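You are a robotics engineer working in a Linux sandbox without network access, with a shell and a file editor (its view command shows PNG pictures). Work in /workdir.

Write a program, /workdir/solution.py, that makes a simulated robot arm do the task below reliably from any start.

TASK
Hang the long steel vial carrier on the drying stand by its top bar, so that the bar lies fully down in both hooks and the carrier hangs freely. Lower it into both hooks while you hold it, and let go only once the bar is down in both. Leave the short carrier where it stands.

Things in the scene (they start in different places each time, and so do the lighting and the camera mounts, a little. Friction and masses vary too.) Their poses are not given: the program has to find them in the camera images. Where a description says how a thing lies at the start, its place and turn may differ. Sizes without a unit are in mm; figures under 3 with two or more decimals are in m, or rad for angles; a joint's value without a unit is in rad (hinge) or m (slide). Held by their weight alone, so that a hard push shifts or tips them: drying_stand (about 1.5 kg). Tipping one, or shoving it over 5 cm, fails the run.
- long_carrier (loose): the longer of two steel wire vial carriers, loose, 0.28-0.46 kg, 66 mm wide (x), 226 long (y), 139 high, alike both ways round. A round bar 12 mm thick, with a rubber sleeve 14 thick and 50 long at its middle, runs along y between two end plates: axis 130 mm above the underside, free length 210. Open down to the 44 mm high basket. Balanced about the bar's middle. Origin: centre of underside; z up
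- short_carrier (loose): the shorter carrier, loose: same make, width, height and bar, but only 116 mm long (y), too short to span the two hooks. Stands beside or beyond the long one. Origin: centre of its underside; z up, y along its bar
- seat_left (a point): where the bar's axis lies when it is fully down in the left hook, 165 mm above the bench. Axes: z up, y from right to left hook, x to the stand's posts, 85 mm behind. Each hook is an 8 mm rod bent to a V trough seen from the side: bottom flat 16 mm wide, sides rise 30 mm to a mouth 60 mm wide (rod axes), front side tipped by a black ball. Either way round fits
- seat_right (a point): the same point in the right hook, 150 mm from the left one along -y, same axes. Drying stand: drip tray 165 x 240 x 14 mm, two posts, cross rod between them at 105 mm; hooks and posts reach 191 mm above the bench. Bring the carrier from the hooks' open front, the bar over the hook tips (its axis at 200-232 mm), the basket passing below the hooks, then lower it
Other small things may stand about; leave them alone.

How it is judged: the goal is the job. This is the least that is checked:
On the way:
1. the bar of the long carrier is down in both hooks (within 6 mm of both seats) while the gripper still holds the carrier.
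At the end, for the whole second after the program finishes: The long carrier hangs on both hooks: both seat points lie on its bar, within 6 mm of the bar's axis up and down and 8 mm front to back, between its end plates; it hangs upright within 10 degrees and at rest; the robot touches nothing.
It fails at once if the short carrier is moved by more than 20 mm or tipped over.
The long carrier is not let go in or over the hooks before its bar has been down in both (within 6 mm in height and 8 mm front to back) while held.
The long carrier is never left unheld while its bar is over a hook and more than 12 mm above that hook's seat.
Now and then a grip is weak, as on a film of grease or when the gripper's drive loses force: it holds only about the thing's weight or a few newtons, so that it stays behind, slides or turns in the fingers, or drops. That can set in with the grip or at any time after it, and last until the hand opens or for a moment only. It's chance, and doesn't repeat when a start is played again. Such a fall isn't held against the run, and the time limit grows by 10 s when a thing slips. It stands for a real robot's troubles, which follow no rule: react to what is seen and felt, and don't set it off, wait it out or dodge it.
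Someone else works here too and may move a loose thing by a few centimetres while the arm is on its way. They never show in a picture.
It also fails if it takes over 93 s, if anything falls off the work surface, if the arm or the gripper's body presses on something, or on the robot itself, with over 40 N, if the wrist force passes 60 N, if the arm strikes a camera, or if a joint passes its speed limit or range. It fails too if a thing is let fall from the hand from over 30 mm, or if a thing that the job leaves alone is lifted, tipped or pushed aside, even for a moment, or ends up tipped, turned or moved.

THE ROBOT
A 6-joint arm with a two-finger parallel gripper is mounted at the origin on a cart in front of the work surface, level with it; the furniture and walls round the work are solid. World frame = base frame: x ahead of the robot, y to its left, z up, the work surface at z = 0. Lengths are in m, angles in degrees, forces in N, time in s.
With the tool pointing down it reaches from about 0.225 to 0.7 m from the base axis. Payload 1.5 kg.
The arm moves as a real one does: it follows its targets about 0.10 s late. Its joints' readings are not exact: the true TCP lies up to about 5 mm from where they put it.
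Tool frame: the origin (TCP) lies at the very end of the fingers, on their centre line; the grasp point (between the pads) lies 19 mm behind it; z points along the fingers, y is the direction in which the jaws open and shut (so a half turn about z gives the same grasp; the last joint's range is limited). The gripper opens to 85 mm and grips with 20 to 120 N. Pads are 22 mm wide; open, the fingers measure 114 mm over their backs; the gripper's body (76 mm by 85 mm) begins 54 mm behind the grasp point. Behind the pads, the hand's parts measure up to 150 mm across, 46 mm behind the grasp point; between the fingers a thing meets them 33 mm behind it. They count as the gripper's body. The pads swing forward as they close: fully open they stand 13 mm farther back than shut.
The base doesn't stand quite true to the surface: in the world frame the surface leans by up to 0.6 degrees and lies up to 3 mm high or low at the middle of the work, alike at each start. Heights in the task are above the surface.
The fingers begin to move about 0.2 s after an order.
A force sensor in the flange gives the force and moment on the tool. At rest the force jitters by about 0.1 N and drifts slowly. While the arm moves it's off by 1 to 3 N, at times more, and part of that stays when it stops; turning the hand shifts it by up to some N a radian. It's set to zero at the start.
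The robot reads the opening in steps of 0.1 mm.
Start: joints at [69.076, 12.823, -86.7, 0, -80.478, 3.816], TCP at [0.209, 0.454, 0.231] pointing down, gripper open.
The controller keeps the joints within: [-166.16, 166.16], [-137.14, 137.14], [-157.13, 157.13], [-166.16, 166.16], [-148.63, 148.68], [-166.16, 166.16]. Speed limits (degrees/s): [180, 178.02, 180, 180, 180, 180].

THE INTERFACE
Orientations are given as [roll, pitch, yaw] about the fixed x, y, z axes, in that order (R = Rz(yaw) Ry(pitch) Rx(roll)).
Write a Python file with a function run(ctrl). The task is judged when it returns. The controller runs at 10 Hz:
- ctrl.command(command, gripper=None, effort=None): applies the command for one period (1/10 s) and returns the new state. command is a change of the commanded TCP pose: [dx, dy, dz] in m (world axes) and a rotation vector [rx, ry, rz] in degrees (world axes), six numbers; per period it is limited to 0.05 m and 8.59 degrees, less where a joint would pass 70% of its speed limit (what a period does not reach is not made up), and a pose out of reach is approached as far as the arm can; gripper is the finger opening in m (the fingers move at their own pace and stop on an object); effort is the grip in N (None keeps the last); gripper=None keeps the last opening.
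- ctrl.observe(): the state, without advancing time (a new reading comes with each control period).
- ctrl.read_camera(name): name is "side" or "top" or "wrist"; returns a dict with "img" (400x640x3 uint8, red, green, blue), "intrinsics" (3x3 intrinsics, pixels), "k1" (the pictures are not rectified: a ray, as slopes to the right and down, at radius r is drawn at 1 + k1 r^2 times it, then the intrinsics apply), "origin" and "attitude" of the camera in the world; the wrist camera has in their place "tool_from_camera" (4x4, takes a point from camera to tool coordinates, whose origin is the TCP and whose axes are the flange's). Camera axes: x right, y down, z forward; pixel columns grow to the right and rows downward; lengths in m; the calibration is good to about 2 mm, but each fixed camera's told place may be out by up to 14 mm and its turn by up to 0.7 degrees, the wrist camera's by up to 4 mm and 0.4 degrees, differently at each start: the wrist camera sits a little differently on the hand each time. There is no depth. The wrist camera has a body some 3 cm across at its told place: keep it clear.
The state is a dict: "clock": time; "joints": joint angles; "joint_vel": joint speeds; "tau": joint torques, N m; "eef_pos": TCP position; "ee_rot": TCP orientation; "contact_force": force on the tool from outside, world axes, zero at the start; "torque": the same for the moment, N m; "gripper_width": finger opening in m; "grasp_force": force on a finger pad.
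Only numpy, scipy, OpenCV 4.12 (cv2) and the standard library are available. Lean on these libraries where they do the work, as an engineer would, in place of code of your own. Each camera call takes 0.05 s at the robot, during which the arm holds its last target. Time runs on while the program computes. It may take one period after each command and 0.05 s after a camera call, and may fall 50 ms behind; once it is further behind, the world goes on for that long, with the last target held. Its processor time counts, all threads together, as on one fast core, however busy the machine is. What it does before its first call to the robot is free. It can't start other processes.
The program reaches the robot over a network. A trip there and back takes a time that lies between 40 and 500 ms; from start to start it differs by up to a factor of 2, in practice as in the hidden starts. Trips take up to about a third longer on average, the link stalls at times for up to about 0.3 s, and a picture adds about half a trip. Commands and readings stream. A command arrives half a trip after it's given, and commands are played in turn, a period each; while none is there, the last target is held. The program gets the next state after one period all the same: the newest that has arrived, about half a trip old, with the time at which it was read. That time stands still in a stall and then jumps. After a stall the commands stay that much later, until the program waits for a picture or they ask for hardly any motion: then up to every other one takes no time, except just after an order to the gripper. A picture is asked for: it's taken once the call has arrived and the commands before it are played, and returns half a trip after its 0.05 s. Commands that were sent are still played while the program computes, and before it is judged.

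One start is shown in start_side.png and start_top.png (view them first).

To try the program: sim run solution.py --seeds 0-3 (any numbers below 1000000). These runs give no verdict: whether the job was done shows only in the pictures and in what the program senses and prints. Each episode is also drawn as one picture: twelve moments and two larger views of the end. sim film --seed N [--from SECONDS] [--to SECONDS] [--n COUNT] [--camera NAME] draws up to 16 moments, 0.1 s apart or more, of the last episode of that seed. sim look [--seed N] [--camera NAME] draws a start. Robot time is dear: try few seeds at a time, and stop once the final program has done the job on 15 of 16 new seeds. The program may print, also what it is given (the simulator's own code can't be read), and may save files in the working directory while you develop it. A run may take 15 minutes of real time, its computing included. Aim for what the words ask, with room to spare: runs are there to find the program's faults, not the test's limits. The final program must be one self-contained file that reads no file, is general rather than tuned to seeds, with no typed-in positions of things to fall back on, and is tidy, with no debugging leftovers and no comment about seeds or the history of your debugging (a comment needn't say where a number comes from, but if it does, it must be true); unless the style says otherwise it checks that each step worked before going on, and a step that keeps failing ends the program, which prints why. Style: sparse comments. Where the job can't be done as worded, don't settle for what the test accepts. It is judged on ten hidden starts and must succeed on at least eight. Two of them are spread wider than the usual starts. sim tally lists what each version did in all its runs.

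View /workdir/start_side.png

View /workdir/start_top.png

```bash
cd /workdir; ls -la; sim --help; sim run --help; sim look --help; sim film --help; nproc; python3 -V
```

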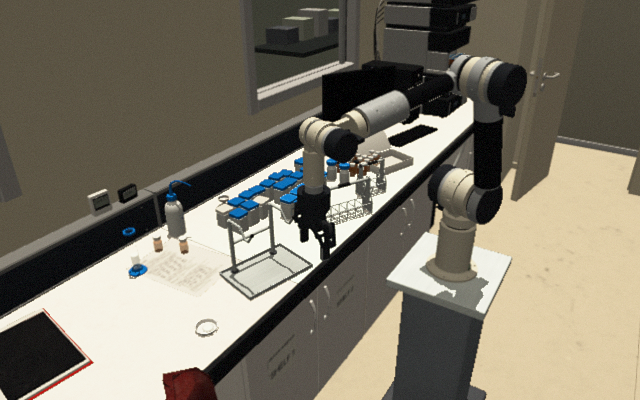

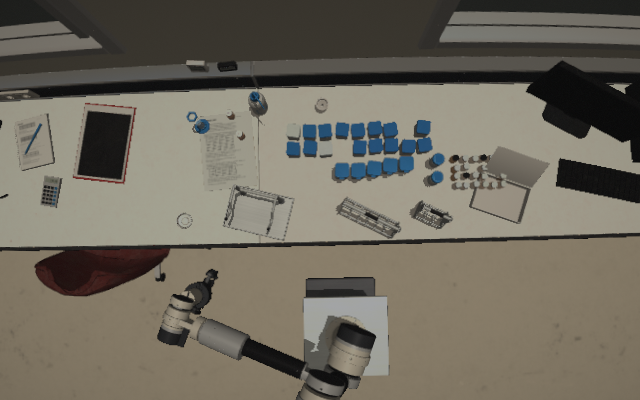

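```text
total 696
drwxr-xr-x  3 agent agent   4096 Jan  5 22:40 .
drwxr-xr-x 23 root  root    4096 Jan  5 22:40 ..
drwxr-xr-x  2 agent agent   4096 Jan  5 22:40 pics
-rw-r--r--  1 agent agent 441385 Jan  1  1970 start_side.png
-rw-r--r--  1 agent agent 257237 Jan  1  1970 start_top.png
usage: sim [-h] {run,look,film,tally} ...

positional arguments:
  {run,look,film,tally}

options:
  -h, --help            show this help message and exit
usage: sim run [-h] [--seeds SEEDS] [--film] program

positional arguments:
  program

options:
  -h, --help     show this help message and exit
  --seeds SEEDS
  --film
usage: sim look [-h] [--seed SEED] [--camera CAMERA]

options:
  -h, --help       show this help message and exit
  --seed SEED
  --camera CAMERA
usage: sim film [-h] [--seed SEED] [--from START] [--to STOP] [--n N]
                [--camera CAMERA]

options:
  -h, --help       show this help message and exit
  --seed SEED
  --from START
  --to STOP
  --n N
  --camera CAMERA
4
Python 3.13.15
```

```bash
cd /workdir; for s in 0 1 2 3 4 5; do sim look --seed $s --camera top; done; sim look --seed 0 --camera wrist; sim look --seed 1; ls pics; sim tally; python3 -c "import cv2,scipy,matplotlib"
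```

```text
picture: /workdir/pics/look_1.png
picture: /workdir/pics/look_2.png
picture: /workdir/pics/look_3.png
picture: /workdir/pics/look_4.png
picture: /workdir/pics/look_5.png
picture: /workdir/pics/look_6.png
picture: /workdir/pics/look_7.png
picture: /workdir/pics/look_8.png
look_1.png
look_2.png
look_3.png
look_4.png
look_5.png
look_6.png
look_7.png
look_8.png
no runs yet
Traceback (most recent call last):
  File "<string>", line 1, in <module>
    import cv2,scipy,matplotlib
ModuleNotFoundError: No module named 'matplotlib'
```

```bash
cd /workdir; python3 -c "
import cv2,numpy as np
I=[cv2.imread(f'pics/look_{i}.png') for i in range(1,9)]
print([i.shape for i in I])
C=[cv2.resize(i[100:290,170:500],None,fx=2.6,fy=2.6,interpolation=cv2.INTER_CUBIC) for i in I[:6]]
cv2.imwrite('m.png',np.vstack([np.hstack(C[i:i+2]) for i in (0,2,4)]))"
```

View /workdir/m.png

View /workdir/pics/look_7.png

```text
[(400, 640, 3), (400, 640, 3), (400, 640, 3), (400, 640, 3), (400, 640, 3), (400, 640, 3), (400, 640, 3), (400, 640, 3)]
```

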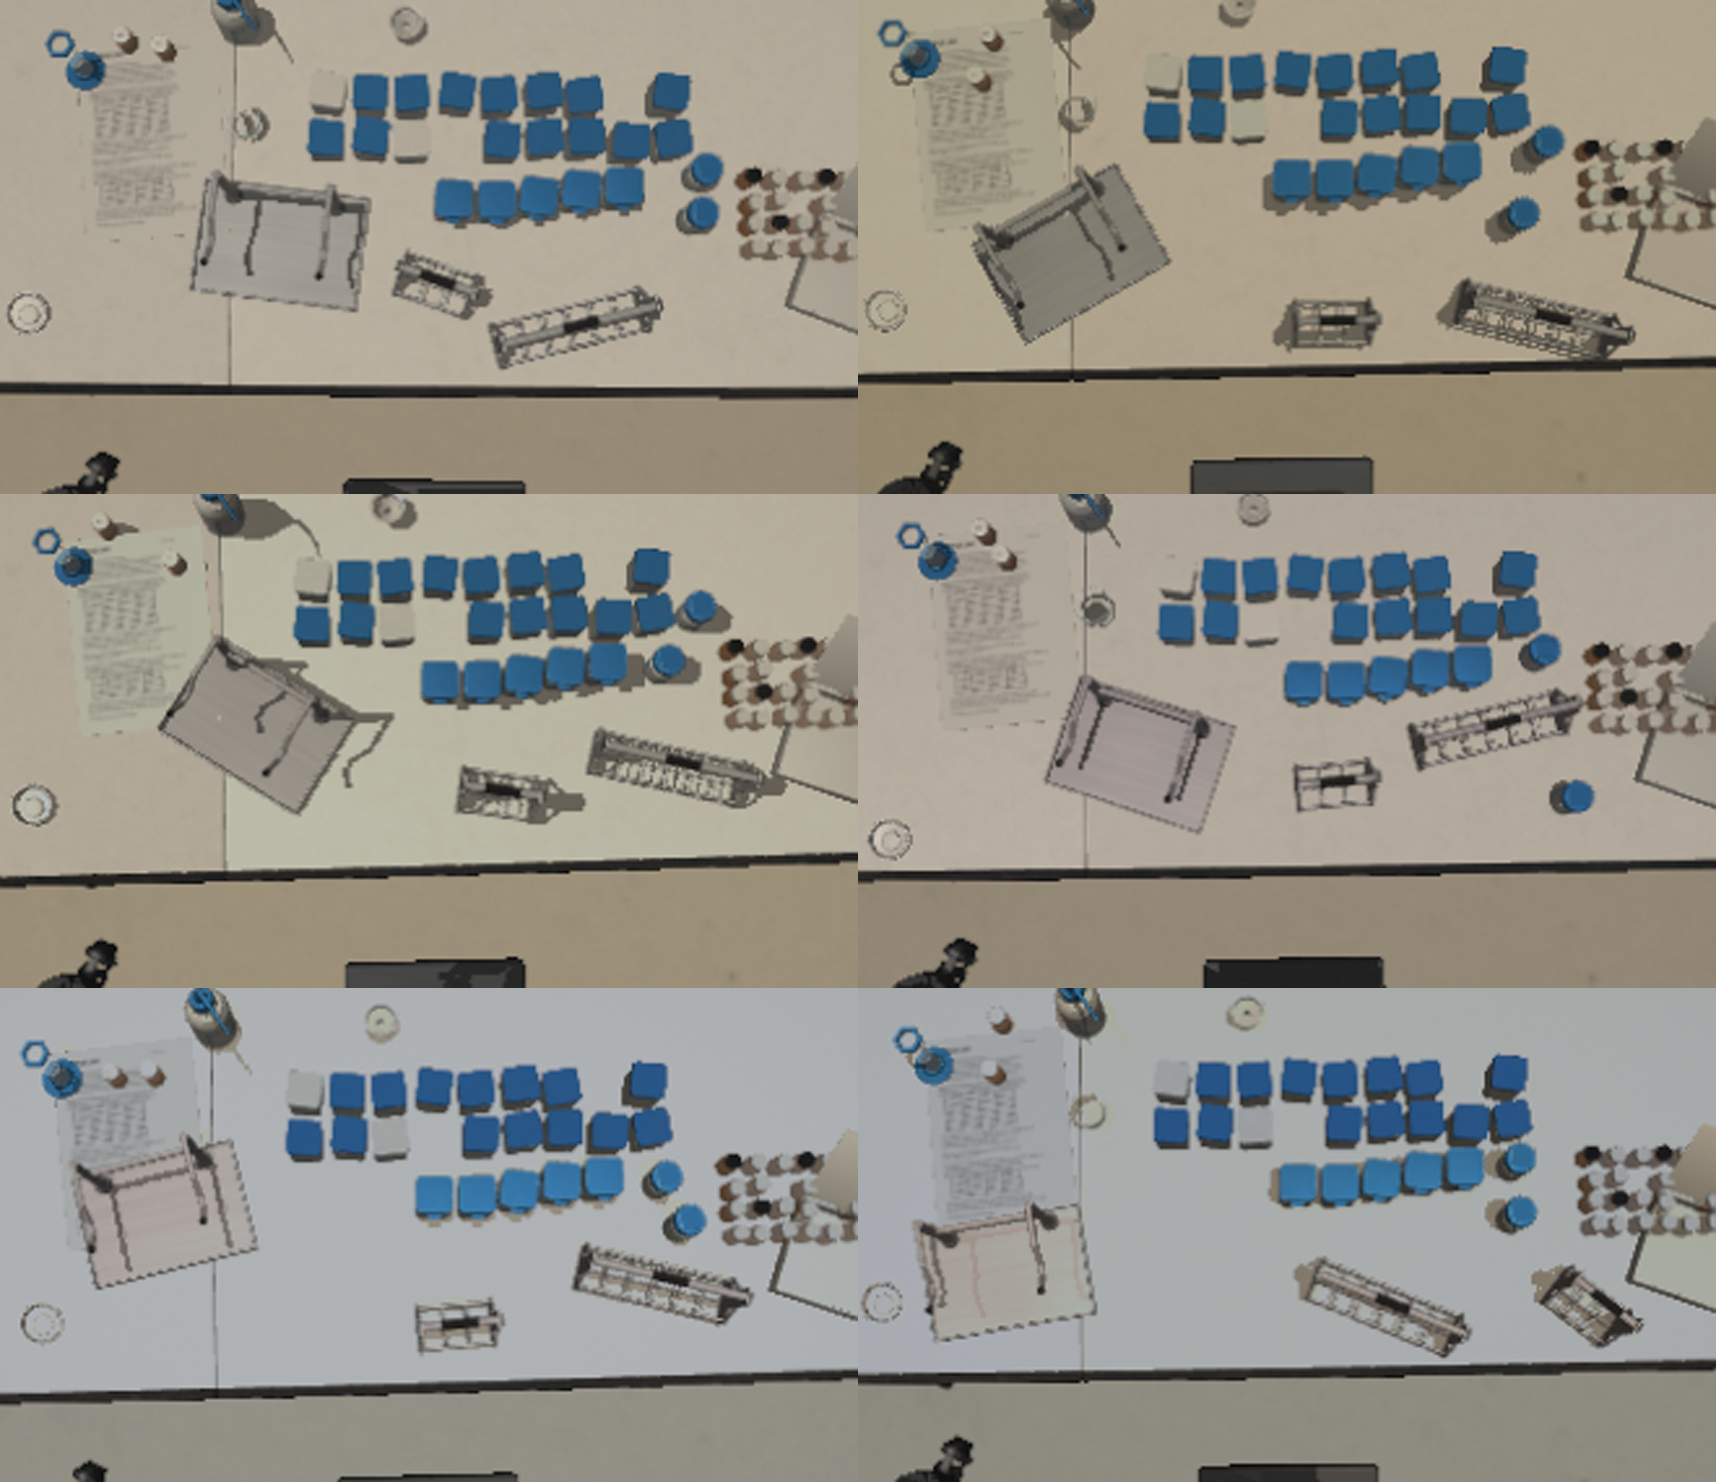

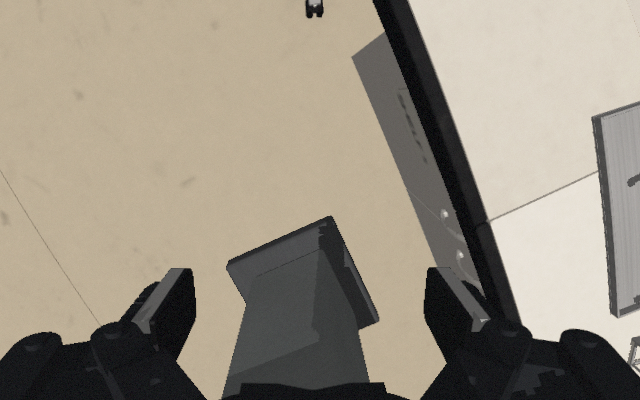

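```bash
cd /workdir; mkdir -p d; cat > p0.py <<'E'
import numpy as np, pickle
np.set_printoptions(precision=4,suppress=True)
def run(ctrl):
    print(ctrl.observe())
    for n in ('top','side','wrist'):
        c=ctrl.read_camera(n)
        print(n,{k:v for k,v in c.items() if k!='img'}, ctrl.observe()['clock'])
E
sim run p0.py --seeds 0; ls . pics
```

```text
seed 0: ran (3.33 s)
  peaks (forces smoothed over 0.04 s; joint_speed as a share of its limit): {'wrist_N': 0.03, 'joint_speed': 0.0}
  printed:
    {'clock': 0.0, 'joints': array([ 69.0756,  12.8546, -86.7381,   0.0068, -80.4777,   3.8151]), 'joint_vel': array([ 0.071 , -0.0378, -0.1359, -0.0599, -0.1238, -0.0091]), 'tau': array([ -0.0025, -25.0226,  12.7182,  -0.6406,  -0.0006,   0.0175]), 'eef_pos': array([0.2091, 0.4539, 0.2307]), 'ee_rot': array([-179.998 ,    0.0708,   65.2594]), 'contact_force': array([0., 0., 0.]), 'torque': array([-0.    , -0.0007,  0.0004]), 'grasp_force': 0.0, 'gripper_width': 0.085384}
    top {'intrinsics': array([[462.3722,   0.    , 320.0833],
           [  0.    , 462.3722, 207.6656],
           [  0.    ,   0.    ,   1.    ]]), 'k1': -0.10175272549173131, 'origin': array([0.3904, 0.0986, 1.7326]), 'attitude': array([-175.8007,   -0.3191,  -90.1719])} 0.4917
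    side {'intrinsics': array([[477.8049,   0.    , 312.5054],
           [  0.    , 477.8049, 199.5269],
           [  0.    ,   0.    ,   1.    ]]), 'k1': -0.06783118420778177, 'origin': array([-0.3458,  1.2597,  0.8524]), 'attitude': array([-117.2136,    0.3579, -145.4244])} 1.2
    wrist {'intrinsics': array([[389.5896,   0.    , 307.9019],
           [  0.    , 389.5896, 199.5257],
           [  0.    ,   0.    ,   1.    ]]), 'k1': -0.09783400576221152, 'tool_from_camera': array([[-0.0003, -0.9627, -0.2705,  0.0678],
           [ 1.    ,  0.0003, -0.0021,  0.0005],
           [ 0.0021, -0.2705,  0.9627, -0.142 ],
           [ 0.    ,  0.    ,  0.    ,  1.    ]])} 1.8167
1 run
.:
d
m.png
p0.py
pics
start_side.png
start_top.png

pics:
look_1.png
look_2.png
look_3.png
look_4.png
look_5.png
look_6.png
look_7.png
look_8.png
```

```bash
cd /workdir; cat > p1.py <<'E'
import numpy as np, pickle, time
from scipy.spatial.transform import Rotation as Ro
np.set_printoptions(precision=4,suppress=True)
def run(ctrl):
    s=ctrl.observe(); P=s['eef_pos'].copy(); R=Ro.from_euler('xyz',s['ee_rot'],degrees=True)
    D=[];L=[]
    def snap(n):
        c=ctrl.read_camera(n); c['s']=ctrl.observe(); c['name']=n; D.append(c); return c
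    def go(p,yaw,g=None):
        nonlocal P,R
        R1=Ro.from_euler('xyz',[180,0,yaw],degrees=True); rv=(R1*R.inv()).as_rotvec(degrees=True); d=np.array(p)-P
        n=int(max(np.linalg.norm(d)/.02,np.linalg.norm(rv)/5,4))+1
        u=np.diff((1-np.cos(np.linspace(0,np.pi,n+1)))/2)
        for k in list(u)+[0]*4:
            s=ctrl.command(np.r_[d*k,rv*k],g); P=P+d*k; L.append((P,s))
        R=R1; s=snap('wrist')['s']; print(p,yaw,s['clock'],s['eef_pos'],s['ee_rot'],s['joints'],s['contact_force'])
    c=snap('top'); snap('side')
    def w(u,v,z):
        K=c['intrinsics']; r=Ro.from_euler('xyz',c['attitude'],degrees=True).apply(np.linalg.solve(K,[u,v,1])); return c['origin']+r*(z-c['origin'][2])/r[2]
    st=w(272,195,.18); ca=w(394,224,.13); print(st,ca)
    go([P[0],P[1],.36],65)
    go([st[0],st[1],.36],85)
    go([st[0],st[1]-.04,.28],85)
    go([st[0]-.08,st[1]-.04,.28],85)
    go([st[0]-.06,st[1],.28],0)
    go([ca[0],ca[1]+.05,.34],-75)
    go([ca[0],ca[1],.25],-75)
    go([ca[0]-.1,ca[1],.25],-75)
    go([ca[0],ca[1],.18],-75,0.014)
    go([ca[0],ca[1]+.12,.22],-75,0.0)
    pickle.dump((D,L),open('d/p1.pkl','wb'))
E
sim run p1.py --seeds 0; python3 -c "
import pickle,cv2,numpy as np
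D,L=pickle.load(open('d/p1.pkl','rb'))
C=[c['img'][...,::-1] for c in D[2:]]
cv2.imwrite('m.png',np.vstack([np.hstack(C[i:i+3]) for i in (0,3,6)]))"
```

View /workdir/m.png

```text
seed 0: ran (23.41 s)
  peaks (forces smoothed over 0.04 s; joint_speed as a share of its limit): {'wrist_N': 1.94, 'joint_speed': 0.41}
  printed:
    [0.5476 0.2516 0.18  ] [ 0.4505 -0.167   0.13  ]
    [np.float64(0.20914665057215479), np.float64(0.45386063494317047), 0.36] 65 2.9333 [0.2092 0.454  0.3605] [-179.9887   -0.0665   65.0051] [ 69.0757  12.441  -69.6838   0.0066 -97.8079   4.0715] [ 0.3507  0.0848 -0.2652]
    [np.float64(0.5475994744167805), np.float64(0.2516079686186723), 0.36] 85 6.0167 [0.5477 0.2517 0.3608] [179.957   -0.0357  85.0047] [  27.8458   31.9427  -43.8589    0.0069 -104.1429  -57.1571] [-3.3471  0.6775 -0.3077]
    [np.float64(0.5475994744167805), np.float64(0.2116079686186723), 0.28] 85 7.6917 [0.5479 0.2116 0.2806] [-179.9954   -0.063    84.9784] [ 24.3408  26.7536 -62.1227   0.0572 -91.0968 -60.6364] [-2.1824  0.4247 -0.4244]
    [np.float64(0.46759947441678046), np.float64(0.2116079686186723), 0.28] 85 9.1917 [0.4677 0.2115 0.2816] [179.8985  -0.1334  84.9877] [ 28.0213  13.9882 -78.4853   0.0566 -87.3687 -56.9688] [-3.2288 -0.4056 -0.0053]
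    [np.float64(0.4875994744167805), np.float64(0.2516079686186723), 0.28] 0 12.1917 [0.4875 0.2523 0.2803] [-179.9193   -0.0253   -0.0055] [ 30.8109  20.0039 -71.1628   0.0564 -88.7702  30.8152] [ 6.9228 -6.3097 -0.5763]
    [np.float64(0.45053984205695774), np.float64(-0.11696888504346624), 0.34] -75 15.1833 [ 0.4507 -0.1166  0.3405] [179.9943  -0.0746 -74.9874] [-10.3589   6.4106 -79.2561  -0.07   -94.3066  64.6232] [  2.2306 -15.2704  -0.2347]
    [np.float64(0.45053984205695774), np.float64(-0.16696888504346624), 0.25] -75 16.7333 [ 0.4506 -0.167   0.2505] [179.9679  -0.062  -75.0374] [-16.3218   9.2703 -88.2269  -0.0702 -82.498   58.7248] [  2.3408 -15.1815   0.2412]
    [np.float64(0.35053984205695776), np.float64(-0.16696888504346624), 0.25] -75 18.3667 [ 0.351  -0.1669  0.2502] [-179.9641   -0.1105  -74.9883] [ -20.4539   -5.5701 -103.5132   -0.0698  -81.9635   54.544 ] [  2.5297 -15.8813   0.0813]
    [np.float64(0.45053984205695774), np.float64(-0.16696888504346624), 0.18] -75 20.1667 [ 0.4505 -0.1668  0.1807] [179.994   -0.0758 -74.9994] [-16.298   11.5585 -95.1976  -0.071  -73.2097  58.7218] [  2.1273 -15.4563   0.2262]
    [np.float64(0.45053984205695774), np.float64(-0.046968885043466246), 0.22] -75 21.875 [ 0.4513 -0.0465  0.221 ] [-179.9191   -0.0957  -74.9712] [ -1.6247   5.7201 -96.1953  -0.07   -77.9797  73.361 ] [  2.5237 -16.059   -0.7171]
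seed 0 drawn, picture: /workdir/pics/film_2_0.png
1 run
```

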